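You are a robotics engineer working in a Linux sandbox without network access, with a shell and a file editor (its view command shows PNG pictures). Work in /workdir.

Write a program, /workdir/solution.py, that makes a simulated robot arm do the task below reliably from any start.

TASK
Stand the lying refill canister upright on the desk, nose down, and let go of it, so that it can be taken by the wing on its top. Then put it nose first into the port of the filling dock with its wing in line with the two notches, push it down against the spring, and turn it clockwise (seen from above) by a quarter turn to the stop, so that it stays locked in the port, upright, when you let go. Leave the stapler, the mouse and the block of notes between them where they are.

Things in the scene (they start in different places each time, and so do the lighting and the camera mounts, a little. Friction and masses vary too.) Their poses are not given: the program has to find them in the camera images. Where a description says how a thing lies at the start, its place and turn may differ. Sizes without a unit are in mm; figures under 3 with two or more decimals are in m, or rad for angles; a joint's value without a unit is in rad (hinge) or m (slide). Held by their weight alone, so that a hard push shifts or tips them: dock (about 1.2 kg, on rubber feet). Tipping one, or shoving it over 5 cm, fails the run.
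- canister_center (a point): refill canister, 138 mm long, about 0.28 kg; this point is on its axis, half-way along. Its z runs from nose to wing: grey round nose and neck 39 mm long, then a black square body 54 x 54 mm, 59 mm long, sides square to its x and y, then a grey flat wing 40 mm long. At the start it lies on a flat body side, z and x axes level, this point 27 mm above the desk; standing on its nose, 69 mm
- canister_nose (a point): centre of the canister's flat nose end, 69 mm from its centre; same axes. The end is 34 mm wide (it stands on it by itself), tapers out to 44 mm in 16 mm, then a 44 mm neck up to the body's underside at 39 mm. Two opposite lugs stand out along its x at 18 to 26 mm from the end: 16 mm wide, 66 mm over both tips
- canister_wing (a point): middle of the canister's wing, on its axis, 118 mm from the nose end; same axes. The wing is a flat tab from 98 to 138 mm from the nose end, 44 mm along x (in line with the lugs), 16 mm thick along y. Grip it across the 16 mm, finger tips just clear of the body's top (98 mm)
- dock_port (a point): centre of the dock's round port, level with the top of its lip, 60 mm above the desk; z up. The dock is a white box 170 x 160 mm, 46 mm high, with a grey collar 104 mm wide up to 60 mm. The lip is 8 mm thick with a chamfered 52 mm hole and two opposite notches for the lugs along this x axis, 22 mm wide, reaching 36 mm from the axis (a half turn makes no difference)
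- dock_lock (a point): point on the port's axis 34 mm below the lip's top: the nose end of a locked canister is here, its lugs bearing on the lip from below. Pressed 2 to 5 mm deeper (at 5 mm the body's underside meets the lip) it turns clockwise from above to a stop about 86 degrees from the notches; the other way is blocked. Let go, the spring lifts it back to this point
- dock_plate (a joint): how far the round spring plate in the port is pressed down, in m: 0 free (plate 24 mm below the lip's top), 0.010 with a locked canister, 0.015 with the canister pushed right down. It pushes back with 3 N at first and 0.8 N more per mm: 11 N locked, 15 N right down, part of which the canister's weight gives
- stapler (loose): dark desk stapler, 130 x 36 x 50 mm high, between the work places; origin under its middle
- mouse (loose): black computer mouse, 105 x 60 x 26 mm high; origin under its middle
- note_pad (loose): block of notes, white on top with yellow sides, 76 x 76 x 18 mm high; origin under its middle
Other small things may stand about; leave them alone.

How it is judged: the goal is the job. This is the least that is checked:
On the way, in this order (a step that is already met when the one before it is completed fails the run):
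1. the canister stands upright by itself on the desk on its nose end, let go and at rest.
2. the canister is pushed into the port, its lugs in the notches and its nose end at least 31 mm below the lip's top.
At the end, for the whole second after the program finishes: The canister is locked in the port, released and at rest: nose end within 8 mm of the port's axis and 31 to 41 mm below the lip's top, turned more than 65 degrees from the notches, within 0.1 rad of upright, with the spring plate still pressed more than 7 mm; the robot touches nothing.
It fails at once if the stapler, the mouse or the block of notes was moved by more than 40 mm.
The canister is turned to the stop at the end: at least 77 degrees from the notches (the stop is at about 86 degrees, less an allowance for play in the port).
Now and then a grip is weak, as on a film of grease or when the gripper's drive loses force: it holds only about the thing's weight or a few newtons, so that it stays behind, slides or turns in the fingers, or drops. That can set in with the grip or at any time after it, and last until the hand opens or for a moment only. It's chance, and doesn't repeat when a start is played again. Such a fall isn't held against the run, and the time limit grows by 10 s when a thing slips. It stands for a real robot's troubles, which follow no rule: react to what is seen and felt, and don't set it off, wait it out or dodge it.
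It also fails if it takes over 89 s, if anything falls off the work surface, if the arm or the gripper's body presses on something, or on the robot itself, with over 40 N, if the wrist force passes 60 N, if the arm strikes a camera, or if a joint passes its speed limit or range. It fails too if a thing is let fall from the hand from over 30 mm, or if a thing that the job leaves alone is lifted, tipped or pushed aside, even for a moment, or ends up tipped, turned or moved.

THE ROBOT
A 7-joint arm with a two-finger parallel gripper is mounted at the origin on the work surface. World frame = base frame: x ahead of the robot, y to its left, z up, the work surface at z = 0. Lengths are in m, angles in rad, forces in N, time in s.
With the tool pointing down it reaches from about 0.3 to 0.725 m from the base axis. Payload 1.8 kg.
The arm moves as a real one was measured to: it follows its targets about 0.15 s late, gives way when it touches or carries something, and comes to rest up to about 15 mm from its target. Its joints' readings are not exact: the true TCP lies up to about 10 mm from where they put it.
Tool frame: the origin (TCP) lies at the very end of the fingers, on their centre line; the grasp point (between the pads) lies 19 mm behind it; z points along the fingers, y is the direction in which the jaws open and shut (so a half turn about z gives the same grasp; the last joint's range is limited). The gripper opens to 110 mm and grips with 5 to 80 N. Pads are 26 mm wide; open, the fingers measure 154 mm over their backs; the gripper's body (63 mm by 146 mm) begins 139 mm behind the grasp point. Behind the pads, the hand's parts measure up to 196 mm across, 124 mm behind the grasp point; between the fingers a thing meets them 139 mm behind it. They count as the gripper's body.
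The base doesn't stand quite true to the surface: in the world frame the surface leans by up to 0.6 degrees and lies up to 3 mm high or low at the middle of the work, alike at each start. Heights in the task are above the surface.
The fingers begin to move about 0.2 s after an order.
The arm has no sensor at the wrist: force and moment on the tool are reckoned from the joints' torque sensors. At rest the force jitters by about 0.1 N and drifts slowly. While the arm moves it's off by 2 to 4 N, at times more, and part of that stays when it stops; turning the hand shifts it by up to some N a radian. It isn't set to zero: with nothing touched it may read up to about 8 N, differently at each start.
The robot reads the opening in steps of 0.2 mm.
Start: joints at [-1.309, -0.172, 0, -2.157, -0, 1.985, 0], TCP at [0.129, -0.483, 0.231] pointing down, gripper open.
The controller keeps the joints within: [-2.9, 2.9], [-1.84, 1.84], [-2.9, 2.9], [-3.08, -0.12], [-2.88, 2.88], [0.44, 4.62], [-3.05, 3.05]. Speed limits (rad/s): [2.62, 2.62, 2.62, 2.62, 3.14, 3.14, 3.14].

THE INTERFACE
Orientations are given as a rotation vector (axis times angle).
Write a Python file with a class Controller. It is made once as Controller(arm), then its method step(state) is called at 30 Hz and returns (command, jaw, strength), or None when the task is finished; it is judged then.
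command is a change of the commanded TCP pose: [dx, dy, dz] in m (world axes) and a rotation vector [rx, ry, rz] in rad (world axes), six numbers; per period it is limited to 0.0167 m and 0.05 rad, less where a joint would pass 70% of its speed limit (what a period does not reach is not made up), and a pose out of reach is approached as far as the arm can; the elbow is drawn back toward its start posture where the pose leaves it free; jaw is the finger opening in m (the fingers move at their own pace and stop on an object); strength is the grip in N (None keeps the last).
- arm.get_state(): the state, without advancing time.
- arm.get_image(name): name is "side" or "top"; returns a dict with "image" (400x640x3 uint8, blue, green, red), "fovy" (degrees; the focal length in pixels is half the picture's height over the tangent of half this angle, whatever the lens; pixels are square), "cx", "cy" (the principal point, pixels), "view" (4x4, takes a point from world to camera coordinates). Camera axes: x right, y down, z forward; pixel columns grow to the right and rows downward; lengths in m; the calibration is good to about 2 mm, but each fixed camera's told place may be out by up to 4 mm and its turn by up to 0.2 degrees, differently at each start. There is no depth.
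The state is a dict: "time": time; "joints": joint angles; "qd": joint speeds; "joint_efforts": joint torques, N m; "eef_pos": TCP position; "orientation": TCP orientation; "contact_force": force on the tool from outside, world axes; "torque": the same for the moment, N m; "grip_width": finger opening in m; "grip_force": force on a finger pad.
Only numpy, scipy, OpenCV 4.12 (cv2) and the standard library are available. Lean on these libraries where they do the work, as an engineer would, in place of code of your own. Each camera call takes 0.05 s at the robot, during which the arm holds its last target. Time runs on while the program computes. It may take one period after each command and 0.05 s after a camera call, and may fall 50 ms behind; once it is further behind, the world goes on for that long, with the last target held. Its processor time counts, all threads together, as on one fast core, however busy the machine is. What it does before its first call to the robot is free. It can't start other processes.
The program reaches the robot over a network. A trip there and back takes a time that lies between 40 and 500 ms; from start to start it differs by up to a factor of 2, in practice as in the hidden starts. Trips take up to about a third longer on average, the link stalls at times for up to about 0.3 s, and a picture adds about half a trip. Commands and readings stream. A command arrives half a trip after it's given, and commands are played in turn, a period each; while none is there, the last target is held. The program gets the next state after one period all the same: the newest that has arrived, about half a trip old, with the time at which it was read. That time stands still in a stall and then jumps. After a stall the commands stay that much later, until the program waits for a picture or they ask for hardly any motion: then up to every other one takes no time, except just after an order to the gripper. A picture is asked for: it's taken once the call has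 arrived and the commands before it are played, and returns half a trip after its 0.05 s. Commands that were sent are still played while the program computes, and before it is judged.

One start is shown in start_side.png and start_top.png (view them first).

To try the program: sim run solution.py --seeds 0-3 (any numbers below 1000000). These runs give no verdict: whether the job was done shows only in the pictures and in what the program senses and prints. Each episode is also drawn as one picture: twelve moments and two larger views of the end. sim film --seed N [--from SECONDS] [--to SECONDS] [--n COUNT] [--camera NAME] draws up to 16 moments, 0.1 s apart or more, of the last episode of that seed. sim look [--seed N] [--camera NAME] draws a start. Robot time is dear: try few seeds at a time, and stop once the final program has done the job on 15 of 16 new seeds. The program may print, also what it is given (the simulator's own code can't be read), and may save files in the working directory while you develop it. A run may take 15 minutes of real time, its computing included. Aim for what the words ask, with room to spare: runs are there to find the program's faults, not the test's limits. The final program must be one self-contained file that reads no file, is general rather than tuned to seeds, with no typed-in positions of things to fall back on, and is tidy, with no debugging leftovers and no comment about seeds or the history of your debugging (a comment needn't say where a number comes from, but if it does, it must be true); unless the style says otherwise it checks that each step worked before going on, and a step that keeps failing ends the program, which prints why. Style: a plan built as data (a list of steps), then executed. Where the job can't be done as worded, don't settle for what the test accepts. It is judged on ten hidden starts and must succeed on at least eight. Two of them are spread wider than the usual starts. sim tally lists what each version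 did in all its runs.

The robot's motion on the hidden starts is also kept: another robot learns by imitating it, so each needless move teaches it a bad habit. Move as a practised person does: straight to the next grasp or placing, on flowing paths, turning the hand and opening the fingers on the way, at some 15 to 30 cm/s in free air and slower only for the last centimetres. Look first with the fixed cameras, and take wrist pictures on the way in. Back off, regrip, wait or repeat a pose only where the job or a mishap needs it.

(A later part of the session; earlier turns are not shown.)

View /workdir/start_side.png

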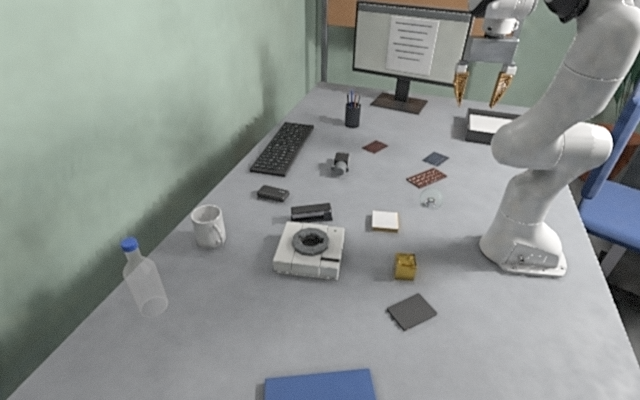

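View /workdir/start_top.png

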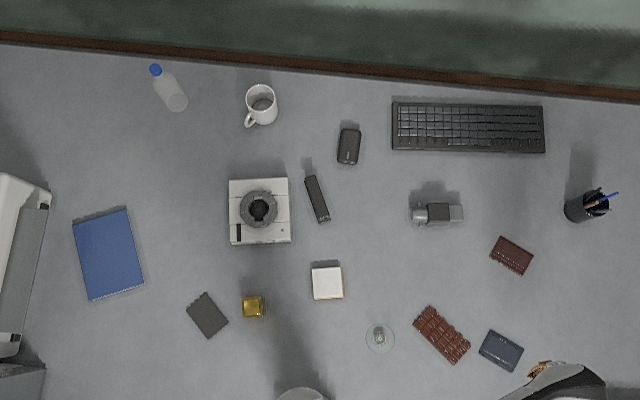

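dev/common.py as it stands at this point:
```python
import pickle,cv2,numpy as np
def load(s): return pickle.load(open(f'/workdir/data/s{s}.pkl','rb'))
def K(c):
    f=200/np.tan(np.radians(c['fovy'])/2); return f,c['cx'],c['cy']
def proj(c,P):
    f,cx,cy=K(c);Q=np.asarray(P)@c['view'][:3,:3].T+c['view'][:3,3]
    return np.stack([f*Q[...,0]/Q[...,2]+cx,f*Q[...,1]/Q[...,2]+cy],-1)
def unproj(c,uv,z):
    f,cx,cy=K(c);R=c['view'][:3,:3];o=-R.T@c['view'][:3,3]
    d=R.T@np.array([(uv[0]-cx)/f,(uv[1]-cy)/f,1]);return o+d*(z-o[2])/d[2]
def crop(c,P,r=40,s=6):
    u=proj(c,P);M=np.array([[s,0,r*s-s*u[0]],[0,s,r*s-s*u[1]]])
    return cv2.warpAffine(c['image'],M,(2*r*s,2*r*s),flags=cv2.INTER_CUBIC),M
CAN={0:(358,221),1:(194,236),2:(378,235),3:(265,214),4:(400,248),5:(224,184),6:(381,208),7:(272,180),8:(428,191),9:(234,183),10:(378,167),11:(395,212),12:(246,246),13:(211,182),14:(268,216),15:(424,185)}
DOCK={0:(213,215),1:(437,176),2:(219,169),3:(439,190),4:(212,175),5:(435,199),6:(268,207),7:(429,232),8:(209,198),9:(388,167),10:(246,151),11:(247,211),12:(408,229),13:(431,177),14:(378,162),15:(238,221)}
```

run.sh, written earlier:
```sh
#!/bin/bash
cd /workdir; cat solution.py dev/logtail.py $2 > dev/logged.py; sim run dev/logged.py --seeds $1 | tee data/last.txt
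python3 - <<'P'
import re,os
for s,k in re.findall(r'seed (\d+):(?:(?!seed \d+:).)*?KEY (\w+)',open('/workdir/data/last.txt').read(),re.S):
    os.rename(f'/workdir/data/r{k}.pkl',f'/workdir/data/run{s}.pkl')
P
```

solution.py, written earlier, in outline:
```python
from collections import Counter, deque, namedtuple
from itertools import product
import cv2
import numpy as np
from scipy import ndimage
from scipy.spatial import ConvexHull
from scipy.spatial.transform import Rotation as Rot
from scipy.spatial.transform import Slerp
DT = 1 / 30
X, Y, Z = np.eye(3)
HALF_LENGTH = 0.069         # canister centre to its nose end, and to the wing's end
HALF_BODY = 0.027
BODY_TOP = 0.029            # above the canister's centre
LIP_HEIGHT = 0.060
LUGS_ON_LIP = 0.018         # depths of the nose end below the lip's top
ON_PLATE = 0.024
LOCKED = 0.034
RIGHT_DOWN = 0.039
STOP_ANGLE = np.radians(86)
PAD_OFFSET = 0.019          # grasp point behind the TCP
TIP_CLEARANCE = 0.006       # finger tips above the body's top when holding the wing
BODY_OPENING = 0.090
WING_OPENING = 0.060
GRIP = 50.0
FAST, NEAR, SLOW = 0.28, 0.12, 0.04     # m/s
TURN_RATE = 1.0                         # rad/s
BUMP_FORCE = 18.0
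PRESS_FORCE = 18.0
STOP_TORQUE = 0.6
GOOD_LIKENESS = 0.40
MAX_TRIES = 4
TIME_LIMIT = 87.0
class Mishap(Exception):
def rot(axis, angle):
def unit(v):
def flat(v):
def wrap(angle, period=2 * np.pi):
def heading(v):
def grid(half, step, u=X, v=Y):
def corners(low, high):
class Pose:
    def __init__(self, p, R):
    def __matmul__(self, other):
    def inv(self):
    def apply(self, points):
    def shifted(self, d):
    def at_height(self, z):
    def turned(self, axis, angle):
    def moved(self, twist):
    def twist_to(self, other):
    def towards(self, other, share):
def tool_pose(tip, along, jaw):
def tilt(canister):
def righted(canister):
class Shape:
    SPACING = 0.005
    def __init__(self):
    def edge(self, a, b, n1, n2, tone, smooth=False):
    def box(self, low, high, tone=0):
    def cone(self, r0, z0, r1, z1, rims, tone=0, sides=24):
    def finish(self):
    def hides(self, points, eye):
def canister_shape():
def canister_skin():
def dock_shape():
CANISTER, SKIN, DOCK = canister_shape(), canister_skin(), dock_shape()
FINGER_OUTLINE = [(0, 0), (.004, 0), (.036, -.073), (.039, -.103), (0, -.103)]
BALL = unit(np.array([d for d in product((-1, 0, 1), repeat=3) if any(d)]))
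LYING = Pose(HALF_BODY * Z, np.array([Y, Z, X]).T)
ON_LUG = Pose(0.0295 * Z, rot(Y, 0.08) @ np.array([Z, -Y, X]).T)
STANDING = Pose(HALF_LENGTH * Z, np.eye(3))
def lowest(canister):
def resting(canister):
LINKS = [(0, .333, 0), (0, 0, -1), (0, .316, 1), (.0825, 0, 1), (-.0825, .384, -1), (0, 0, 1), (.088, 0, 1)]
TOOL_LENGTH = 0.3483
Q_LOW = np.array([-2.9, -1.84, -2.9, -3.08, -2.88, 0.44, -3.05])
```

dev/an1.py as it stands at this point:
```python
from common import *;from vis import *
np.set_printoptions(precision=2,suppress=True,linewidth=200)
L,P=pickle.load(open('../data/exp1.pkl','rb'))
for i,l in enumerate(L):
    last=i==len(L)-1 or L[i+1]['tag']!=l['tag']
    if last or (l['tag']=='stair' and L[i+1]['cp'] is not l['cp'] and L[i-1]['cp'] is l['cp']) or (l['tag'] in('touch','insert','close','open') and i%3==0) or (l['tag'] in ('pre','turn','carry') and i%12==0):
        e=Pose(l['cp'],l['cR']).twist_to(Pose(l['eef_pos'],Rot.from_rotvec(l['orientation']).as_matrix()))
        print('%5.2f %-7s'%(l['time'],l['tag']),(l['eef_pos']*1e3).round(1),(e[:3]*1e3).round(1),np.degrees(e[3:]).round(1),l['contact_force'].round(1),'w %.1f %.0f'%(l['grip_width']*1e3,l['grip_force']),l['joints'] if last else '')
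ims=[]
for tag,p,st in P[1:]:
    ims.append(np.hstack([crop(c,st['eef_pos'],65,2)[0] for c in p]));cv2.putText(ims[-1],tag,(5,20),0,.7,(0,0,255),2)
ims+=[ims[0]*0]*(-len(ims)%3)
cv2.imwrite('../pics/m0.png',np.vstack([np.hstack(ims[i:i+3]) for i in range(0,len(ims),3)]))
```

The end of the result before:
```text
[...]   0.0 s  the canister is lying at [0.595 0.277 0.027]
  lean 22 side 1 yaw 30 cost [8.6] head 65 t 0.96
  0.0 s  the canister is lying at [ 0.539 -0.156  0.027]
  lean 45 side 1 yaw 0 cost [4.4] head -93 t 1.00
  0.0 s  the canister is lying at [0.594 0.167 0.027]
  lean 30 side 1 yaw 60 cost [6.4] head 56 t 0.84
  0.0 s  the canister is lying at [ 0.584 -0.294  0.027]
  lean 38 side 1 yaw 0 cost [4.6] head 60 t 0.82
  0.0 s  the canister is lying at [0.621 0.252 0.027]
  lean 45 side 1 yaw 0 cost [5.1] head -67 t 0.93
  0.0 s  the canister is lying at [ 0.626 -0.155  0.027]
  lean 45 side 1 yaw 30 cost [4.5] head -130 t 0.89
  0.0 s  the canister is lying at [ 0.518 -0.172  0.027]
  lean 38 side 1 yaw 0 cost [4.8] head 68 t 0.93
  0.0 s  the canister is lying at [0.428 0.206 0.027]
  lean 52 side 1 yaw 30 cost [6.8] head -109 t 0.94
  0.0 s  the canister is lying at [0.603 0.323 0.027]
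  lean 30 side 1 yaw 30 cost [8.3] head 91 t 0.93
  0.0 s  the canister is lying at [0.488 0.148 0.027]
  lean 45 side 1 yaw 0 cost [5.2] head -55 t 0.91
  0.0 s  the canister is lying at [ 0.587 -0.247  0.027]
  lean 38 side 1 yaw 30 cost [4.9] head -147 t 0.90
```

```bash
cd /workdir; dev/run.sh 3-4
cat > dev/tr.py <<'E'
import sys;sys.path.insert(0,'/workdir')
from common import *;from solution import *
np.set_printoptions(precision=1,suppress=True,linewidth=220)
L,P=pickle.load(open(f'../data/run{sys.argv[1]}.pkl','rb'));n=int(sys.argv[2]);tags=sys.argv[3:]
for i,l in enumerate(L):
    if (not tags or l['tag'] in tags) and (i%n==0 or i==len(L)-1 or L[i+1]['tag']!=l['tag']):
        e=Pose(l['wp'],l['wR']).twist_to(Pose(l['eef_pos'],rot(l['orientation'],1)))
        print('%5.2f %-9s'%(l['time'],l['tag']),((l['eef_pos']+l['bias'])*1e3),'e',e[:3]*1e3,np.degrees(e[3:]),'F',l['contact_force'],'T %.2f'%l['torque'][2],'w %.1f %.0f'%(l['grip_width']*1e3,l['grip_force']),*(('n',l['nose']*1e3,'%.1f'%np.degrees(l['turn'])) if l['nose'] is not None and l['tag'] in('insert','turn','leave') else ()))
E
cat > dev/pv.py <<'E'
import sys;sys.path.insert(0,'/workdir')
from common import *;from solution import *
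ims=[]
for s in sys.argv[1:]:
  L,P=pickle.load(open(f'../data/run{s}.pkl','rb'))
  for p in P[1:]:
    if not p['fits']: continue
    sc,pp,R=p['fits'][-1] if p['tag']!='search' or 'top' not in p else max(p['fits'],key=lambda f:f[0]);C=Pose(pp,R)
    for n in('top','side'):
        if n not in p: continue
        sh=min(p['anchors'],key=lambda a:np.linalg.norm(a[0]-pp))[1]*(n=='side');v=View(p[n],sh);v.blockers=[(DOCK,Pose(*p['dock']))]
        im,M=crop(p[n],pp-sh+[0,0,.01],38,4)
        for u in v.edges(CANISTER,C)[1][::2]: cv2.circle(im,tuple(int(round(a)) for a in M@[*u,1]),1,(0,0,255),-1)
        cv2.putText(im,'%s %s %.2f'%(s,p['tag'],sc),(5,20),0,.6,(0,255,255),2);ims.append(im)
ims+=[ims[0]*0]*(-len(ims)%6)
cv2.imwrite('../pics/m0.png',np.vstack([np.hstack(ims[i:i+6]) for i in range(0,len(ims),6)]))
E
cd dev; python3 pv.py 3 4; python3 tr.py 3 5
```

View /workdir/pics/m0.png

```text
seed 3: ran (43.53 s, 7.08 s of it while the program computed)
  peaks (forces smoothed over 0.04 s; joint_speed as a share of its limit): {'wrist_N': 7.09, 'joint_speed': 0.56}
  printed:
      0.3 s  the canister is lying at [0.49  0.182 0.027]
      0.3 s  done: find the dock and the canister
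      6.6 s  done: take the lying canister by its body
          hand True [ 0.9 -1.6  0. ] -> [-14.8   2.8  -1.6]
          down 0.74 (array([  3.8, -10.6,  -0.6]), np.float64(2.2))
     10.2 s  done: stand it on its nose
          hand True [-14.8   2.8  -1.6] -> [-9.8  1.4 11.6]
     13.6 s  done: let go of the standing canister
     15.4 s  could not take it by the wing: the fingers shut to 60 mm
     16.5 s  done: free the hand
     19.1 s  the canister is standing at [0.493 0.175 0.069]
     19.1 s  done: find the canister again
     24.3 s  could not take it by the wing: the fingers shut to 59 mm
     25.5 s  done: free the hand
     28.1 s  the canister is standing at [0.491 0.172 0.069]
     28.1 s  done: find the canister again
     33.3 s  could not take it by the wing: the fingers shut to 59 mm
     34.5 s  done: free the hand
     37.1 s  the canister is standing at [0.491 0.17  0.069]
     37.1 s  done: find the canister again
     42.1 s  could not take it by the wing: the fingers shut to 59 mm
     42.1 s  giving up: this step keeps failing
    KEY 01a03078
seed 4: ran (44.29 s, 7.45 s of it while the program computed)
  peaks (forces smoothed over 0.04 s; joint_speed as a share of its limit): {'wrist_N': 8.64, 'joint_speed': 0.53}
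  printed:
      0.3 s  the canister is lying at [ 0.444 -0.197  0.027]
      0.3 s  done: find the dock and the canister
      5.7 s  done: take the lying canister by its body
          hand True [-3.5 -2.8  0. ] -> [-8.5 10.6 -2.5]
          down 0.48 (array([ -7.6, -10.2,   7.5]), np.float64(4.3))
      9.5 s  done: stand it on its nose
          hand True [-8.5 10.6 -2.5] -> [-10.7  11.4  12.8]
     13.0 s  done: let go of the standing canister
     14.7 s  could not take it by the wing: the fingers shut to 60 mm
     15.9 s  done: free the hand
     18.4 s  the canister is standing at [ 0.434 -0.203  0.069]
     18.4 s  done: find the canister again
     24.1 s  could not take it by the wing: the fingers shut to 51 mm
     25.2 s  done: free the hand
     27.8 s  the canister is standing at [ 0.432 -0.205  0.069]
     27.8 s  done: find the canister again
     33.3 s  could not take it by the wing: the fingers shut to 50 mm
     34.5 s  done: free the hand
     37.0 s  the canister is standing at [ 0.431 -0.206  0.069]
     37.0 s  done: find the canister again
     42.8 s  could not take it by the wing: the fingers shut to 49 mm
     42.8 s  giving up: this step keeps failing
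    KEY 00ed4070
seed 3 drawn, picture: /workdir/pics/film_21_3.png
seed 4 drawn, picture: /workdir/pics/film_21_4.png
2 run
 0.00 survey    [ 129.4 -483.   229.8] e [0. 0. 0.] [0. 0. 0.] F [1.8 0.9 1.9] T 0.07 w 110.5 0
 1.38 take_body [ 130.3 -484.7  229.9] e [-1.9 -3.5  0.6] [-0.2 -0.1 -0.1] F [1.7 0.8 2. ] T 0.07 w 110.5 0
 1.54 take_body [ 130.3 -484.6  229.8] e [-14.3 -26.    4.1] [-1.6 -0.7 -0.7] F [1.5 0.6 1.9] T 0.07 w 103.7 0
 1.71 take_body [ 136.  -479.5  226.8] e [-30.  -59.7   7.3] [-3.6 -1.7 -1.1] F [-1.7 -2.   0.7] T -0.01 w 90.4 0
 1.88 take_body [ 157.5 -449.5  218.3] e [-30.7 -70.2   5.2] [-3.7 -1.7 -0.5] F [ 2.   0.1 -1.1] T 0.10 w 90.0 0
 2.03 take_body [ 181.8 -407.8  213.6] e [-28.7 -68.9   6.8] [-3.8 -1.6 -0.5] F [ 2.2 -0.1 -1.1] T 0.05 w 90.0 0
 2.21 take_body [ 201.6 -361.5  210.8] e [-31.1 -63.2  10.5] [-3.9 -1.6 -0.9] F [ 0.9  0.2 -0.7] T 0.03 w 90.0 0
 2.38 take_body [ 220.2 -318.4  206.1] e [-34.9 -60.6  12.1] [-4.2 -1.9 -1.5] F [ 0.7 -1.1  0.7] T 0.03 w 90.0 0
 2.53 take_body [ 240.6 -278.4  199.1] e [-36.8 -61.1  11.6] [-4.5 -2.1 -1.9] F [ 0.6 -0.1  0.7] T 0.01 w 90.0 0
 2.71 take_body [ 263.9 -235.7  191.5] e [-35.7 -58.9  10.3] [-4.6 -2.4 -2. ] F [ 0.5 -0.2 -0.6] T 0.03 w 90.0 0
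 2.87 take_body [ 285.2 -197.6  185.6] e [-36.7 -61.3  10.9] [-5.  -2.7 -2.1] F [ 1.6 -0.8  1.2] T 0.03 w 90.0 0
 3.04 take_body [ 307.7 -155.6  175.5] e [-36.4 -59.7   7.2] [-5.  -2.9 -2.1] F [1.3 0.1 1.4] T 0.02 w 90.0 0
 3.21 take_body [ 329.6 -116.6  167.5] e [-36.8 -61.3   5.6] [-4.8 -2.9 -2.1] F [ 2.1 -0.8  1.6] T 0.02 w 90.0 0
 3.38 take_body [353.3 -77.9 162.4] e [-35.4 -63.1   6.9] [-4.4 -2.9 -2.2] F [ 0.9 -0.5 -0.2] T 0.02 w 90.0 0
 3.54 take_body [376.8 -37.9 157.4] e [-34.2 -63.6   8.3] [-4.  -2.7 -2.2] F [ 0.3 -0.4  0.9] T 0.00 w 90.0 0
 3.71 take_body [399.1   2.6 151.8] e [-34.2 -63.6   9.1] [-3.7 -2.4 -2.2] F [-0.   0.3  0.4] T -0.00 w 90.0 0
 3.87 take_body [419.4  41.8 146.3] e [-36.1 -64.9  10. ] [-3.7 -2.2 -2.2] F [ 0.8 -0.3 -0.4] T -0.01 w 90.0 0
 4.04 take_body [441.7  85.3 140.3] e [-35.5 -60.9  10.8] [-3.4 -1.9 -2. ] F [ 0.4 -2.   0. ] T 0.02 w 90.0 0
 4.20 take_body [462.4 123.7 134.3] e [-27.8 -49.1  16.1] [-2.7 -1.5 -1.7] F [1.  0.8 1.3] T -0.04 w 90.0 0
 4.38 take_body [482.6 160.3 124.3] e [ -8.3 -20.5  24. ] [-0.8 -0.5 -0.7] F [1.4 0.1 2.5] T -0.11 w 90.0 0
 4.53 take_body [488.2 177.  110. ] e [-0.3 -7.2 29.3] [0.6 0.9 0.1] F [ 1.5 -0.1  0.1] T -0.12 w 90.0 0
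 4.71 take_body [483.2 180.   94.1] e [-2.8 -7.7 32.9] [1.3 2.7 0.1] F [0.3 0.6 0.4] T 0.02 w 90.0 0
 4.88 take_body [483.7 183.4  79. ] e [-0.5 -6.8 34.9] [ 1.   3.  -0.2] F [1.2 0.6 0.9] T -0.03 w 90.0 0
 5.04 take_body [485.4 189.6  60.5] e [ 1.6 -1.3 28.3] [ 0.4  2.3 -0.3] F [ 2.7  0.1 -0.1] T -0.05 w 90.0 0
 5.21 take_body [485.3 191.6  44.7] e [ 1.5  0.7 20. ] [-0.2  1.2 -0.1] F [ 1.   1.5 -0.7] T -0.05 w 90.0 0
 5.38 take_body [485.6 189.4  35.6] e [ 1.8 -1.5 13. ] [-0.4  0.3  0. ] F [1.5 0.1 0.2] T -0.04 w 90.0 0
 5.53 take_body [485.5 188.3  31.3] e [ 1.7 -2.6  8.7] [-0.3 -0.2  0.1] F [2.4 0.2 0.3] T -0.03 w 90.0 0
 5.71 take_body [485.3 189.6  30.4] e [ 1.6 -1.3  7.9] [-0.  -0.4  0.1] F [3.3 0.3 1. ] T -0.05 w 90.0 0
 5.87 take_body [484.9 190.8  29.9] e [ 1.2 -0.1  7.4] [ 0.1 -0.3  0.1] F [ 3.5 -0.2  0.7] T -0.05 w 90.0 0
 6.04 take_body [483.5 190.9  27.8] e [-0.2 -0.   5.2] [-0.  -0.2  0.1] F [2.4 1.2 0.6] T -0.06 w 90.0 0
 6.20 take_body [482.7 190.5  25.3] e [-1.1 -0.4  2.8] [-0.1 -0.2  0. ] F [2.5 1.3 1.4] T -0.04 w 90.0 0
 6.37 take_body [482.4 190.4  22.9] e [-1.4 -0.5  0.4] [-0.2 -0.1 -0. ] F [2.3 1.1 1.5] T -0.05 w 85.2 0
 6.53 take_body [483.  191.   21.9] e [-0.8  0.1 -0.6] [-0.1 -0.1 -0.2] F [0.9 0.5 4.9] T 0.24 w 51.9 50
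 6.71 stand_up  [483.1 191.2  21.9] e [ 0.1  0.2 -2.5] [ 0.3  0.2 -0.1] F [1.  0.1 7. ] T 0.34 w 51.9 50
 6.88 stand_up  [483.3 191.4  22. ] e [  0.2   0.7 -17.5] [ 2.3  1.6 -0.2] F [ 0.4 -0.2  6.2] T 0.33 w 51.9 50
 7.03 stand_up  [484.8 192.5  23.2] e [  1.1   2.5 -32.9] [7.4 4.9 0.1] F [ 0.5 -0.9 -3. ] T 0.07 w 51.9 50
 7.21 stand_up  [493.6 199.   39.7] e [  9.   10.1 -25. ] [13.4  7.7  0.9] F [ 4.4  0.4 -3.8] T -0.13 w 51.9 50
 7.32 stand_up  [496.2 203.2  53.1] e [ 10.9  15.3 -17.6] [16.2  9.6  1.2] F [ 1.7 -0.3 -3.5] T -0.12 w 51.9 50
 7.54 stand_up  [484.7 205.4  67.9] e [-1.4 18.4 -8.8] [12.4  8.5  1.4] F [ 1.6  3.3 -1.1] T -0.04 w 51.9 50
 7.71 stand_up  [478.1 194.4  68.8] e [ -8.9   8.7 -14. ] [15.4 11.4  0.9] F [ 1.2  0.8 -2. ] T 0.06 w 51.9 50
 7.88 stand_up  [480.4 182.4  67.1] e [ -7.7  -1.9 -17.2] [16.6 13.2  0. ] F [ 2.6 -1.2 -3.9] T 0.07 w 51.9 50
 8.04 stand_up  [480.7 182.2  72.7] e [ -8.5  -0.5 -10.7] [16.1 13.5 -0.6] F [ 1.7  0.6 -1.9] T 0.05 w 51.9 50
 8.20 stand_up  [480.7 179.7  77.6] e [-9.7 -1.5 -4.6] [16.2 13.4 -1.2] F [ 1.3 -0.6 -3.8] T 0.05 w 51.9 50
 8.38 stand_up  [483.5 177.3  79.1] e [-8.2 -2.4 -1.9] [16.1 12.2 -1.3] F [ 2.4  0.2 -4. ] T 0.12 w 51.9 50
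 8.54 stand_up  [487.2 181.   80.2] e [-5.2  2.4  1.9] [15.5  9.4 -0.4] F [ 1.3  0.  -3.6] T 0.11 w 51.9 50
 8.71 stand_up  [485.  179.5  77.9] e [-7.6  1.3  5.3] [10.1  5.1  0.1] F [ 0.2  1.5 -2.4] T 0.05 w 51.9 50
 8.87 stand_up  [486.6 179.1  75.2] e [-6.1  0.9  9.2] [5.  1.7 0.2] F [-0.4  1.3 -4.5] T 0.03 w 51.9 50
 9.04 stand_up  [495.  178.1  70.8] e [ 2.4 -0.1 11.5] [2.9 0.9 0.1] F [ 0.9  1.1 -4.3] T 0.12 w 51.9 50
 9.21 stand_up  [502.2 175.4  67.4] e [ 9.5 -2.8 14.8] [ 2.6  0.8 -0.5] F [ 0.4 -0.2 -2.9] T 0.05 w 51.9 50
 9.37 stand_up  [502.4 175.5  64.1] e [ 9.7 -2.7 18.1] [ 2.1  1.  -0.5] F [ 0.4 -0.3 -3.4] T 0.04 w 51.9 50
 9.54 stand_up  [496.7 177.4  57.5] e [ 4.  -0.8 18.2] [ 0.8  1.2 -0. ] F [ 2.3  0.3 -1.3] T 0.19 w 51.9 50
 9.71 stand_up  [494.7 178.8  56. ] e [0.5 0.2 5.2] [-0.6  0.3  0.3] F [1.6 0.6 3.5] T 0.19 w 51.9 50
 9.83 stand_up  [494.1 179.5  56. ] e [-0.5  0.5  0. ] [-1.4 -0.4  0.5] F [0.7 1.6 6.3] T 0.14 w 51.9 50
 9.88 let_go    [478.3 184.   54.5] e [-0.6  0.5  0. ] [-1.6 -0.6  0.5] F [0.2 1.7 7.5] T 0.07 w 51.9 50
10.53 let_go    [484.7 184.8  59.4] e [5.8 1.3 5. ] [-1.6 -1.6  0.3] F [ 0.2  0.3 -3.9] T 0.04 w 51.9 50
10.68 let_go    [485.4 183.9  60.2] e [6.5 0.4 5.7] [-1.8 -1.7  0.2] F [ 1.   0.1 -2. ] T 0.13 w 66.1 0
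10.86 let_go    [486.9 183.9  62.9] e [ 1.1  0.1 -0.5] [-0.1 -0.4 -0.2] F [ 1.2  0.3 -0.1] T 0.09 w 89.4 0
11.03 let_go    [487.4 183.8  64.1] e [  1.6   0.1 -16. ] [-0.3 -1.5 -1.6] F [ 1.2  0.2 -0.7] T 0.11 w 90.0 0
11.18 let_go    [488.6 184.5  69.3] e [  2.8   1.  -37.6] [-0.5 -3.2 -4.4] F [ 1.4  0.6 -1.5] T 0.09 w 90.0 0
11.35 let_go    [493.7 187.6  92.1] e [  7.9   4.5 -33.2] [-0.8 -5.6 -8.5] F [ 0.8  1.9 -2.2] T 0.15 w 90.0 0
11.53 let_go    [493.5 183.4 126. ] e [ 7.7  0.9 -9.8] [ -2.1  -7.9 -12.7] F [2.  0.6 0.6] T 0.16 w 90.0 0
11.68 let_go    [486.7 175.7 141.9] e [ 0.9 -6.2 -3.5] [ -3.2  -8.8 -15. ] F [ 0.6  0.6 -1.2] T 0.06 w 90.0 0
11.86 let_go    [482.3 170.9 144.8] e [ -3.5 -10.5  -8. ] [ -2.7  -7.8 -14.7] F [ 1.   1.1 -1.4] T 0.11 w 90.0 0
12.03 let_go    [481.4 171.8 147.4] e [-4.3 -9.  -7.6] [ -1.7  -7.4 -14.3] F [ 0.1 -0.3 -0.7] T 0.01 w 90.0 0
12.19 let_go    [481.2 176.2 150. ] e [-4.5 -4.  -5. ] [ -1.   -7.4 -13.9] F [ 0.6 -0.4  0.2] T 0.00 w 90.0 0
12.35 let_go    [481.2 179.3 150. ] e [-4.4 -0.3 -5. ] [ -0.7  -7.7 -14. ] F [0.1 0.1 0.1] T 0.02 w 90.0 0
12.52 let_go    [480.5 178.8 148.9] e [-5.2 -0.2 -6.1] [ -0.6  -7.9 -13.8] F [-0.4  1.  -1.6] T 0.05 w 90.0 0
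12.69 let_go    [485.4 181.9 155.2] e [-0.2  3.5  0.2] [  0.6  -9.  -13. ] F [-1.9 -0.7  1.1] T -0.03 w 90.0 0
12.85 let_go    [487.2 181.9 159.1] e [1.6 4.  4.1] [  0.8  -9.4 -12.5] F [-0.2  0.5 -0. ] T 0.06 w 90.0 0
12.99 let_go    [486.6 181.5 159.1] e [1.  3.8 4.1] [ 0.4 -7.  -8.7] F [-0.4  0.2 -1.2] T 0.03 w 90.0 0
13.18 let_go    [487.  183.2 154.8] e [ 1.4  5.5 -0.2] [-0.2 -2.6 -2.5] F [ 0.3 -0.4  0.5] T -0.00 w 90.0 0
13.36 let_go    [488.  183.2 149.5] e [ 2.4  5.6 -5.5] [-0.8 -0.7 -0.3] F [ 0.8  0.6 -1.7] T 0.00 w 90.0 0
13.43 let_go    [487.8 182.2 148.8] e [ 2.2  4.6 -6.2] [-1.  -0.3 -0.1] F [ 0.5  0.3 -0.6] T -0.01 w 90.0 0
13.69 take_wing [492.7 176.2 163.7] e [ 2.1 -0.  -4.1] [-0.9  0.3  0. ] F [1.3 0.8 0.2] T 0.02 w 90.0 0
13.86 take_wing [492.6 176.1 163.9] e [1.6 1.2 2.6] [-0.8  0.4  1.2] F [ 0.6  0.6 -0.4] T 0.00 w 90.0 0
14.02 take_wing [492.5 176.5 163.9] e [ 0.5  5.1 19.3] [-0.6  0.5  4.1] F [0.9 1.4 0.4] T 0.03 w 63.9 0
14.19 take_wing [487.4 171.9 158.1] e [-5.7  4.1 32.3] [-0.3  1.3  6.5] F [1.6 0.1 2.2] T -0.03 w 60.1 0
14.36 take_wing [481.7 165.  140.4] e [-12.   -0.9  28.8] [-0.2  2.1  5.7] F [ 0.6 -0.7  0.5] T -0.02 w 59.9 0
14.53 take_wing [484.1 163.8 121.4] e [-9.6 -1.8 16.4] [-0.2  1.6  3.2] F [-1.2  0.5  0.3] T 0.03 w 59.9 0
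14.69 take_wing [489.6 166.8 111.6] e [-4.2  1.2  7.6] [-0.1  0.7  1.8] F [-1.1  1.5 -1.4] T 0.06 w 59.9 0
14.85 take_wing [493.5 169.2 111. ] e [-0.2  3.6  7. ] [0.1 0.1 1. ] F [-0.4 -0.6  0.3] T -0.04 w 59.9 0
15.03 take_wing [496.  169.  111.5] e [2.2 3.4 7.5] [ 0.3 -0.3  0.3] F [-1.6 -0.6 -0.8] T -0.01 w 59.9 0
15.19 take_wing [496.3 167.6 111.3] e [2.5 2.  7.3] [ 0.3 -0.3 -0.1] F [-0.2 -0.7  0.2] T -0.04 w 59.9 0
15.32 take_wing [495.8 167.1 110.3] e [2.1 1.5 6.3] [ 0.3 -0.2 -0.3] F [-0.6  0.1  3.6] T -0.01 w 59.9 1
15.36 free_hand [495.8 167.3 110.2] e [0. 0. 0.] [0. 0. 0.] F [-0.5 -0.2  3.9] T -0.00 w 59.9 2
15.53 free_hand [495.7 167.3 109.9] e [-0.1  0.1 -0.3] [ 0. -0. -0.] F [-0.1 -0.4  5.4] T -0.01 w 59.9 3
15.69 free_hand [495.6 167.2 109.6] e [ 0. -0. -0.] [-0.  0. -0.] F [ 1.7 -0.2  1.6] T -0.03 w 76.7 0
15.86 free_hand [494.  167.3 107.8] e [-1.6  0.1 -6.7] [0.  0.1 0. ] F [ 2.1 -0.2  3.2] T -0.06 w 89.5 1
16.02 free_hand [494.1 167.7 107.8] e [ -1.5   0.5 -28.4] [0.  0.1 0. ] F [ 1.7 -0.8  2.6] T -0.08 w 90.0 1
16.18 free_hand [497.9 168.6 113.2] e [  2.2   1.4 -44.8] [ 0.3 -0.5 -0. ] F [ 0.  -0.8 -0.9] T -0.03 w 90.0 0
16.36 free_hand [505.9 172.5 139.7] e [ 10.3   5.3 -23.3] [ 1.  -1.7 -0.1] F [ 0.3 -0.8 -0.4] T -0.04 w 90.0 0
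16.43 free_hand [505.6 173.  150.4] e [ 10.    5.8 -12.6] [ 1.2 -1.8 -0.2] F [-0.  -0.5  1.6] T -0.03 w 90.0 0
16.52 search    [502.2 172.5 159.6] e [ 6.8  6.1 -3.5] [ 1.3 -1.6 -0.1] F [-0.4 -0.1  0.7] T 0.00 w 90.0 0
16.69 search    [495.6 170.1 159.7] e [ 4.5 18.4 -5.8] [ 0.9 -0.6  2.1] F [-0.8 -0.  -0.9] T -0.00 w 90.0 0
16.86 search    [492.1 162.7 158.1] e [ 11.8  48.8 -13.5] [0.4 0.1 6.9] F [-1.6  2.2 -0.6] T 0.03 w 90.0 0
17.02 search    [490.5 134.3 159.8] e [ 22.8  64.6 -19.1] [-0.4  0.9  9.9] F [ 2.1  1.6 -0.1] T -0.03 w 90.0 0
17.18 search    [482.8  87.6 169.2] e [ 27.9  62.2 -16.9] [-0.8  1.2 10.8] F [ 1.   1.2 -0.3] T 0.04 w 90.0 0
17.35 search    [466.7  40.6 183. ] e [ 24.5  59.6 -10.2] [-0.5  0.9 10.8] F [0.3 1.4 1.2] T 0.07 w 90.0 0
17.52 search    [446.9  -2.8 194.4] e [17.4 60.5 -6.1] [-0.2  0.2 10.2] F [ 0.   1.3 -0.8] T 0.04 w 90.0 0
17.69 search    [430.3 -45.4 201.3] e [13.5 62.2 -6.3] [ 0.1 -0.5  9.7] F [-0.1  1.2  0.6] T 0.05 w 90.0 0
17.86 search    [417.1 -89.6 207. ] e [13.1 62.3 -7.9] [ 0.1 -1.   9.2] F [ 0.4  1.5 -1.2] T 0.06 w 90.0 0
18.02 search    [ 405.2 -133.4  210.6] e [ 13.8  62.7 -11.4] [ 0.  -1.3  9. ] F [-0.6 -1.1 -0.3] T -0.06 w 90.0 0
18.19 search    [ 392.7 -176.4  216.8] e [ 11.7  55.8 -11.1] [-0.2 -1.5  7.8] F [ 2.6 -1.9 -0.5] T -0.00 w 90.0 0
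18.35 search    [ 381.9 -215.8  227.1] e [ 4.5 28.9 -2.8] [-0.3 -1.7  3.8] F [ 1.8 -0.1  0.7] T 0.07 w 90.0 0
18.52 search    [ 375.6 -243.9  232.8] e [-1.7  1.4  2.8] [-0.6 -1.  -0.1] F [ 1.3 -1.7 -0.2] T 0.04 w 90.0 0
18.69 search    [ 377.  -248.3  230.1] e [-0.3 -3.   0.1] [-0.7  0.1 -1. ] F [ 0.7  2.  -0.4] T 0.08 w 90.0 0
18.76 search    [ 377.8 -248.   228.7] e [ 0.5 -2.8 -1.3] [-0.8  0.6 -1. ] F [ 1.   1.6 -0.2] T 0.04 w 90.0 0
21.25 take_wing [ 377.  -249.5  227.8] e [-0.5 -5.1 -2.1] [-0.9  1.4 -1.4] F [0.9 0.4 0.6] T 0.05 w 90.0 0
21.42 take_wing [ 377.1 -249.2  227.9] e [ -4.4 -19.5  -0.1] [-0.9  1.4 -3.7] F [ 1.5 -0.3  0.3] T 0.06 w 90.0 0
21.58 take_wing [ 380.2 -243.3  228.3] e [-11.9 -51.6   5.5] [-0.6  1.2 -9.3] F [-0.6 -1.8 -0.2] T 0.00 w 63.3 0
21.75 take_wing [ 390.  -215.3  226. ] e [-14.4 -68.2   9.1] [ -0.1   1.3 -12.2] F [-1.2 -1.4  1. ] T -0.01 w 60.1 0
21.92 take_wing [ 398.5 -166.6  220.2] e [-18.1 -64.1   9.2] [  0.4   1.9 -12.4] F [1.1 0.1 0.1] T 0.01 w 59.9 0
22.07 take_wing [ 403.4 -121.7  215.8] e [-25.6 -63.9  10.8] [  0.4   2.2 -12.3] F [-0.3  0.4 -1.1] T 0.01 w 59.9 0
22.24 take_wing [413.9 -79.7 210.7] e [-27.4 -66.4  11.6] [  0.3   1.1 -11.6] F [-0.1 -0.3 -0.1] T 0.01 w 59.9 0
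22.41 take_wing [427.  -37.1 205.5] e [-26.6 -68.5  12.4] [  0.   -0.3 -11.1] F [-0.6  0.4  0.1] T 0.01 w 59.9 0
22.57 take_wing [440.1   5.2 199.5] e [-25.8 -70.8  12.3] [ -0.1  -1.5 -10.8] F [-0.2 -1.1  0.9] T -0.04 w 59.9 0
22.75 take_wing [453.5  49.3 191. ] e [-24.7 -71.3   9.7] [ -0.1  -1.9 -10.4] F [ 1.8 -1.   0.4] T -0.05 w 59.9 0
22.92 take_wing [469.   92.5 185.3] e [-19.8 -66.5  12. ] [-0.  -1.6 -9.6] F [ 0.3 -0.1  0.2] T -0.02 w 59.9 0
23.07 take_wing [484.2 133.9 179. ] e [ -8.8 -40.3  20.9] [ 0.2 -1.2 -5.9] F [1.7 1.3 0.2] T -0.01 w 59.9 0
23.24 take_wing [493.2 164.5 166. ] e [ -0.  -10.7  27.5] [ 0.4 -0.  -1.7] F [1.7 3.  1.7] T 0.01 w 59.9 0
23.42 take_wing [493.8 169.7 144.8] e [ 0.6 -5.4 24.5] [ 0.4  1.5 -0.2] F [-0.1 -0.2 -1.3] T -0.01 w 59.9 0
23.58 take_wing [494.8 171.5 127.6] e [ 1.6 -3.6 19.2] [0.6 1.9 0. ] F [ 0.6 -0.5  0.1] T -0.00 w 59.9 0
23.74 take_wing [494.  175.8 112.7] e [0.8 0.6 8.4] [0.7 1.6 0.5] F [-0.6  0.9  0.7] T 0.04 w 59.9 0
23.92 take_wing [493.3 178.2 103.7] e [ 0.   3.  -0.3] [0.6 0.9 1.2] F [-0.9  0.   0.9] T 0.01 w 59.9 0
24.08 take_wing [494.9 178.1 101.6] e [ 1.6  2.9 -2.4] [0.4 0.3 1.6] F [0.5 0.2 1.1] T -0.01 w 59.9 0
24.24 take_wing [496.1 176.9 101.2] e [ 2.9  1.7 -2.8] [ 0.2 -0.   1.3] F [-0.9  0.9  0.6] T 0.04 w 59.9 0
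24.28 take_wing [496.2 176.6 101.3] e [ 2.9  1.4 -2.7] [ 0.1 -0.1  1.2] F [-0.7  1.2  0.7] T 0.03 w 59.9 0
24.42 free_hand [495.5 176.1 101.6] e [-0.6 -0.4  0.2] [-0.1 -0.  -0.3] F [-0.9  1.6  1.4] T 0.05 w 51.3 50
24.58 free_hand [494.6 175.5 101.7] e [-1.5 -0.9  0.3] [-0.2 -0.1 -0.7] F [ 0.5  0.9 -1.2] T 0.02 w 51.9 21
24.75 free_hand [495.3 175.2 103.1] e [ 0.4 -0.1  0.1] [ 0.  -0.1 -0. ] F [-0.3  0.3  0.2] T 0.04 w 87.3 0
24.92 free_hand [495.6 174.9 103.8] e [  0.7  -0.3 -10.2] [-0.  -0.2 -0. ] F [-0.4  0.3 -0.7] T 0.01 w 89.8 0
25.08 free_hand [496.5 175.3 106. ] e [  1.6   0.  -35.1] [ 0.  -0.4 -0. ] F [-0.4  1.  -1.3] T 0.03 w 90.0 0
25.25 free_hand [502.4 176.9 122.7] e [  7.4   1.6 -37.2] [ 0.3 -1.8  0. ] F [ 0.8  0.8 -2.4] T 0.01 w 90.0 0
25.42 free_hand [503.2 176.1 153.7] e [ 8.3  0.8 -9.3] [ 0.2 -2.3 -0. ] F [0.5 0.8 1.1] T 0.01 w 90.0 0
25.44 free_hand [502.7 175.7 157.6] e [ 7.7  0.5 -5.4] [ 0.2 -2.3 -0. ] F [ 0.8 -0.1  1.3] T -0.03 w 90.0 0
25.58 search    [497.5 173.3 167.9] e [ 3.1 -0.   4.6] [-0.1 -1.8  0.3] F [0.4 0.3 0. ] T -0.00 w 90.0 0
25.75 search    [492.1 170.8 165.2] e [ 3.  17.1 -1.3] [-0.5 -0.8  3.3] F [0.  0.5 0.7] T 0.00 w 90.0 0
25.91 search    [489.9 162.9 163.4] e [12.  49.9 -9.7] [-0.7 -0.1  8.8] F [-0.3  1.3  0.8] T -0.02 w 90.0 0
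26.07 search    [489.3 133.2 164.5] e [ 23.6  64.7 -15.8] [-0.9  1.  11.5] F [ 0.3  2.8 -1.3] T 0.04 w 90.0 0
26.25 search    [480.8  81.8 173.1] e [ 27.3  57.7 -14.3] [-0.7  1.6 11.3] F [ 1.3 -0.  -1.3] T 0.01 w 90.0 0
26.41 search    [464.6  40.1 184.5] e [ 23.3  60.5 -10.2] [-0.1  1.3 11.3] F [1.4 0.  1.4] T 0.01 w 90.0 0
26.58 search    [444.6  -0.2 195.1] e [15.5 64.7 -6.7] [ 0.8  0.5 10.3] F [0.5 1.5 0.7] T 0.04 w 90.0 0
26.75 search    [428.8 -42.5 202.5] e [11.9 66.9 -6.6] [ 1.  -0.4  9.8] F [ 0.5  1.  -0.6] T 0.02 w 90.0 0
26.91 search    [417.4 -85.  208. ] e [12.6 68.8 -8.3] [ 0.7 -1.  10. ] F [1.  0.6 0.7] T 0.03 w 90.0 0
27.08 search    [ 406.  -132.   211.6] e [ 13.3  65.7 -11.8] [ 0.1 -1.3  9.7] F [0.2 0.5 0. ] T 0.01 w 90.0 0
27.25 search    [ 394.2 -176.1  218.2] e [ 10.3  53.8 -10.4] [-0.4 -1.5  8. ] F [ 0.9  1.7 -2.7] T 0.07 w 90.0 0
27.41 search    [ 384.5 -214.7  228.1] e [ 2.9 23.7 -1.9] [-0.6 -1.6  3.5] F [-0.4 -0.5  0.2] T 0.02 w 90.0 0
27.57 search    [ 380.5 -236.7  232.2] e [-1.1  1.9  2.2] [-0.6 -0.9 -0. ] F [ 0.7 -0.6 -0.8] T 0.05 w 90.0 0
27.75 search    [ 382.7 -238.8  229.1] e [ 1.1 -0.3 -0.9] [-0.6  0.3 -0.8] F [ 1.3 -0.5 -0.8] T 0.02 w 90.0 0
27.78 search    [ 383.1 -238.7  228.5] e [ 1.5 -0.1 -1.5] [-0.6  0.5 -0.8] F [ 0.5 -0.9 -0.7] T -0.02 w 90.0 0
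30.26 take_wing [ 381.8 -241.4  227.9] e [-0.3 -4.7 -1.9] [-0.7  1.3 -1.4] F [ 0.9 -0.6 -0. ] T 0.01 w 90.0 0
30.43 take_wing [ 381.7 -241.5  228. ] e [ -5.6 -24.6   0.9] [-0.8  1.3 -4.5] F [ 1.  -1.  -0.1] T 0.01 w 89.4 0
30.59 take_wing [ 385.5 -233.7  228.2] e [-12.7 -57.8   6.8] [ -0.7   1.2 -10. ] F [-0.1 -1.5 -0.4] T 0.03 w 61.6 0
30.76 take_wing [ 395.7 -200.4  224.7] e [-14.4 -69.1   9.4] [ -0.1   1.5 -12.4] F [ 0.5 -1.8  0.2] T -0.00 w 60.1 0
30.93 take_wing [ 403.2 -149.9  218.8] e [-18.8 -63.3   9.6] [  0.3   2.1 -12.4] F [2.5 0.4 0.9] T 0.04 w 59.9 0
31.09 take_wing [ 408.5 -104.3  214.3] e [-25.4 -62.5  11.2] [  0.4   2.  -11.9] F [ 0.4  0.4 -0. ] T 0.03 w 59.9 0
31.26 take_wing [419.6 -62.7 208.8] e [-26.2 -65.6  11.7] [  0.2   0.8 -11.3] F [ 0.4 -0.5 -0.9] T -0.02 w 59.9 0
31.43 take_wing [432.1 -20.3 203.8] e [-25.5 -67.9  12.9] [ -0.   -0.6 -10.8] F [-0.3 -0.6  1.5] T -0.04 w 59.9 0
31.59 take_wing [444.5  22.1 196.3] e [-25.1 -70.2  11.5] [ -0.2  -1.7 -10.5] F [-0.7 -0.8  1.4] T -0.03 w 59.9 0
31.76 take_wing [457.8  64.7 188.7] e [-23.4 -71.4  10.3] [ -0.2  -1.9 -10.4] F [ 0.3 -2.2  0.9] T -0.09 w 59.9 0
31.93 take_wing [473.1 108.5 183. ] e [-15.9 -56.9  15.4] [ 0.1 -1.5 -8.2] F [ 0.3  0.4 -1.4] T 0.02 w 59.9 0
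32.09 take_wing [486.5 148.9 174.2] e [ -4.1 -22.7  24.8] [ 0.5 -0.8 -3.5] F [-0.5  1.3  0.2] T 0.01 w 59.9 0
32.26 take_wing [491.  166.5 156.7] e [ 0.3 -5.1 26.9] [ 0.7  0.7 -0.8] F [ 0.5  1.1 -0.3] T -0.01 w 59.9 0
32.42 take_wing [491.5 167.3 136.7] e [ 0.9 -4.2 22.8] [ 0.8  1.8 -0.2] F [-0.2 -0.1  0.8] T 0.01 w 59.9 0
32.59 take_wing [492.8 169.5 120.3] e [ 2.1 -2.1 14.5] [0.7 1.7 0.3] F [ 1.1 -1.4  0.3] T -0.07 w 59.9 0
32.76 take_wing [491.6 172.5 107.4] e [1.  0.9 3.4] [0.5 1.2 1.2] F [0.8 0.4 0.9] T -0.02 w 59.9 0
32.92 take_wing [491.8 173.6 102.6] e [ 1.1  2.1 -1.4] [0.3 0.5 1.8] F [ 1.  -0.1  1.2] T -0.03 w 59.9 0
33.09 take_wing [492.9 173.5 101.5] e [ 2.2  1.9 -2.5] [0.1 0.1 1.5] F [0.4 1.9 2.3] T 0.05 w 59.9 0
33.25 take_wing [492.7 173.1 101.7] e [ 2.1  1.6 -2.3] [-0.  -0.   0.8] F [0.9 1.9 0.9] T 0.02 w 59.9 0
33.42 free_hand [492.2 171.9 102.2] e [-0.5 -1.   0.3] [-0.1 -0.1 -0.4] F [ 1.  -0.5 -1.7] T -0.02 w 51.2 50
33.59 free_hand [491.9 171.2 102.2] e [-0.8 -1.8  0.3] [-0.1 -0.1 -0.7] F [ 0.4 -0.1 -0.7] T -0.00 w 58.1 0
33.76 free_hand [492.6 170.8 103.6] e [ 0.5 -0.2 -0.6] [ 0.  -0.1 -0. ] F [ 0.1  0.3 -1.2] T 0.01 w 88.6 0
33.92 free_hand [492.8 170.8 104.1] e [  0.7  -0.3 -14.8] [-0.  -0.2 -0. ] F [ 0.4  0.6 -1.4] T 0.02 w 90.0 0
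34.09 free_hand [494.5 171.3 108. ] e [  2.4   0.2 -38.6] [ 0.1 -0.6 -0. ] F [ 1.3  0.6 -2. ] T 0.01 w 90.0 0
34.25 free_hand [500.5 172.6 127.3] e [  8.3   1.5 -34.2] [ 0.3 -2.   0. ] F [ 1.5  1.  -1.3] T 0.01 w 90.0 0
34.42 free_hand [500.1 171.1 158.8] e [ 7.9  0.1 -4.2] [ 0.1 -2.4 -0. ] F [0.1 0.4 1.4] T 0.00 w 90.0 0
34.59 search    [493.8 168.4 167.6] e [2.6 1.1 4. ] [-0.3 -1.7  0.5] F [ 0.6  0.3 -0.9] T -0.00 w 90.0 0
34.76 search    [488.8 165.6 164.5] e [ 4.4 23.1 -3.1] [-0.6 -0.7  4.3] F [0.9 0.9 0.2] T -0.01 w 90.0 0
34.92 search    [487.1 153.5 162.9] e [ 14.3  53.6 -11.7] [-0.9  0.2  9.4] F [ 1.1  2.  -0.6] T -0.01 w 90.0 0
35.09 search    [485.6 117.1 165.9] e [ 24.8  61.8 -15.9] [-0.9  1.3 11.3] F [1.6 1.1 0.5] T -0.01 w 90.0 0
35.26 search    [475.   67.6 175.7] e [ 26.4  56.7 -13.4] [-0.6  1.6 11.2] F [-0.1  1.6 -1.9] T 0.08 w 90.0 0
35.42 search    [457.   25.7 187.5] e [20.4 59.3 -8.8] [ 0.1  1.2 10.8] F [0.2 0.3 1.7] T 0.01 w 90.0 0
35.59 search    [438.5 -12.5 197. ] e [14.  65.6 -6.6] [ 0.9  0.3 10.1] F [2.2 1.4 0.3] T 0.05 w 90.0 0
35.76 search    [423.8 -54.6 203.9] e [11.4 67.9 -6.9] [ 1.2 -0.6  9.6] F [ 1.5  0.8 -0.7] T 0.04 w 90.0 0
35.92 search    [412.7 -99.7 209.5] e [12.4 67.4 -8.5] [ 0.8 -1.2  9.5] F [0.  2.4 1.1] T 0.07 w 90.0 0
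36.08 search    [ 402.1 -142.3  212.2] e [ 13.4  67.6 -12.8] [ 0.1 -1.4  9.8] F [ 1.3  1.7 -0.8] T 0.09 w 90.0 0
36.26 search    [ 389.9 -188.8  221. ] e [ 8.3 47.2 -8.2] [-0.4 -1.6  6.8] F [ 1.2  0.1 -0.8] T 0.04 w 90.0 0
36.42 search    [ 381.3 -225.9  230.3] e [ 0.9 14.5  0.3] [-0.6 -1.5  2. ] F [ 0.5 -0.4  2. ] T 0.06 w 90.0 0
36.59 search    [ 379.9 -240.4  231.5] e [-0.5  0.   1.5] [-0.6 -0.6 -0.4] F [ 1.9 -0.6 -0.2] T 0.07 w 90.0 0
36.75 search    [ 382.1 -240.5  228.3] e [ 1.7 -0.1 -1.7] [-0.6  0.5 -0.8] F [ 1.7 -0.3 -0.1] T 0.03 w 90.0 0
39.03 take_wing [ 380.6 -243.2  227.9] e [-0.8 -6.6 -1.6] [-0.7  1.3 -1.7] F [2.6 1.1 1.1] T 0.10 w 90.0 0
39.20 take_wing [ 380.7 -243.1  228. ] e [ -7.4 -31.4   1.9] [-0.8  1.3 -5.5] F [2.2 0.  1.3] T 0.10 w 83.2 0
39.37 take_wing [ 386.1 -231.5  228. ] e [-13.5 -62.6   7.8] [ -0.6   1.2 -10.7] F [ 0.8 -0.1 -0.1] T 0.07 w 60.9 0
39.53 take_wing [ 396.6 -192.7  223.5] e [-15.  -68.5   9.4] [ -0.    1.6 -12.3] F [ 0.2 -1.3  1.4] T -0.00 w 60.1 0
39.70 take_wing [ 403.1 -142.   217.9] e [-20.6 -62.4   9.9] [  0.3   2.2 -12.2] F [ 1.4 -1.   0.6] T -0.03 w 59.9 0
39.87 take_wing [409.5 -97.8 213.4] e [-26.2 -62.9  11.5] [  0.3   1.8 -11.6] F [-1.5  0.5 -0.2] T 0.00 w 59.9 0
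40.02 take_wing [420.8 -58.  207.9] e [-26.8 -67.8  12. ] [  0.2   0.6 -11.3] F [-0.4  0.6 -0.7] T 0.02 w 59.9 0
40.20 take_wing [434.3 -13.4 202.8] e [-25.4 -67.9  13.1] [ -0.1  -0.8 -10.5] F [ 0.8 -0.4  1.9] T -0.00 w 59.9 0
40.36 take_wing [445.9  26.6 194.9] e [-25.8 -72.6  11.3] [ -0.2  -1.7 -10.7] F [ 0.4 -1.7  0.1] T -0.07 w 59.9 0
40.52 take_wing [459.8  69.2 187.8] e [-23.3 -72.5  10.9] [ -0.2  -1.9 -10.4] F [-1.2 -1.5  1.5] T -0.05 w 59.9 0
40.69 take_wing [475.2 113.2 182. ] e [-14.4 -52.8  17.6] [ 0.1 -1.4 -7.6] F [-2.1  0.4  0.7] T 0.03 w 59.9 0
40.87 take_wing [488.  153.  171.5] e [ -2.6 -16.7  26. ] [ 0.6 -0.5 -2.7] F [-0.2  1.8  1.5] T 0.01 w 59.9 0
41.03 take_wing [491.1 165.4 152.5] e [ 0.5 -4.2 26.2] [ 0.8  1.  -0.6] F [1.5 0.2 1. ] T -0.04 w 59.9 0
41.20 take_wing [492.  165.9 133.3] e [ 1.4 -3.8 21.6] [ 0.8  1.8 -0.1] F [ 2.  -0.7 -0.6] T -0.04 w 59.9 0
41.37 take_wing [492.7 168.1 118.8] e [ 2.1 -1.5 13.7] [0.7 1.8 0.4] F [ 2.9  0.2 -0.6] T -0.03 w 59.9 0
41.53 take_wing [492.  170.  108.2] e [1.4 0.3 4.2] [0.5 1.3 1.1] F [-0.6  0.7 -0.3] T 0.01 w 59.9 0
41.70 take_wing [491.6 171.4 102.8] e [ 1.   1.7 -1.2] [0.3 0.6 1.8] F [-1.1 -0.3  1. ] T 0.01 w 59.9 0
41.87 take_wing [492.8 171.5 101. ] e [ 2.1  1.9 -3. ] [0.1 0.1 1.6] F [-0.5 -0.4  2. ] T -0.02 w 59.9 0
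42.03 take_wing [492.8 171.4 101. ] e [ 2.2  1.7 -3. ] [-0.1 -0.1  1. ] F [-0.5 -0.3  1.2] T -0.04 w 59.9 0
42.10 take_wing [492.7 171.1 101.4] e [ 2.1  1.4 -2.6] [-0.1 -0.2  0.7] F [-0.  -1.2  0.1] T -0.07 w 59.9 0
```

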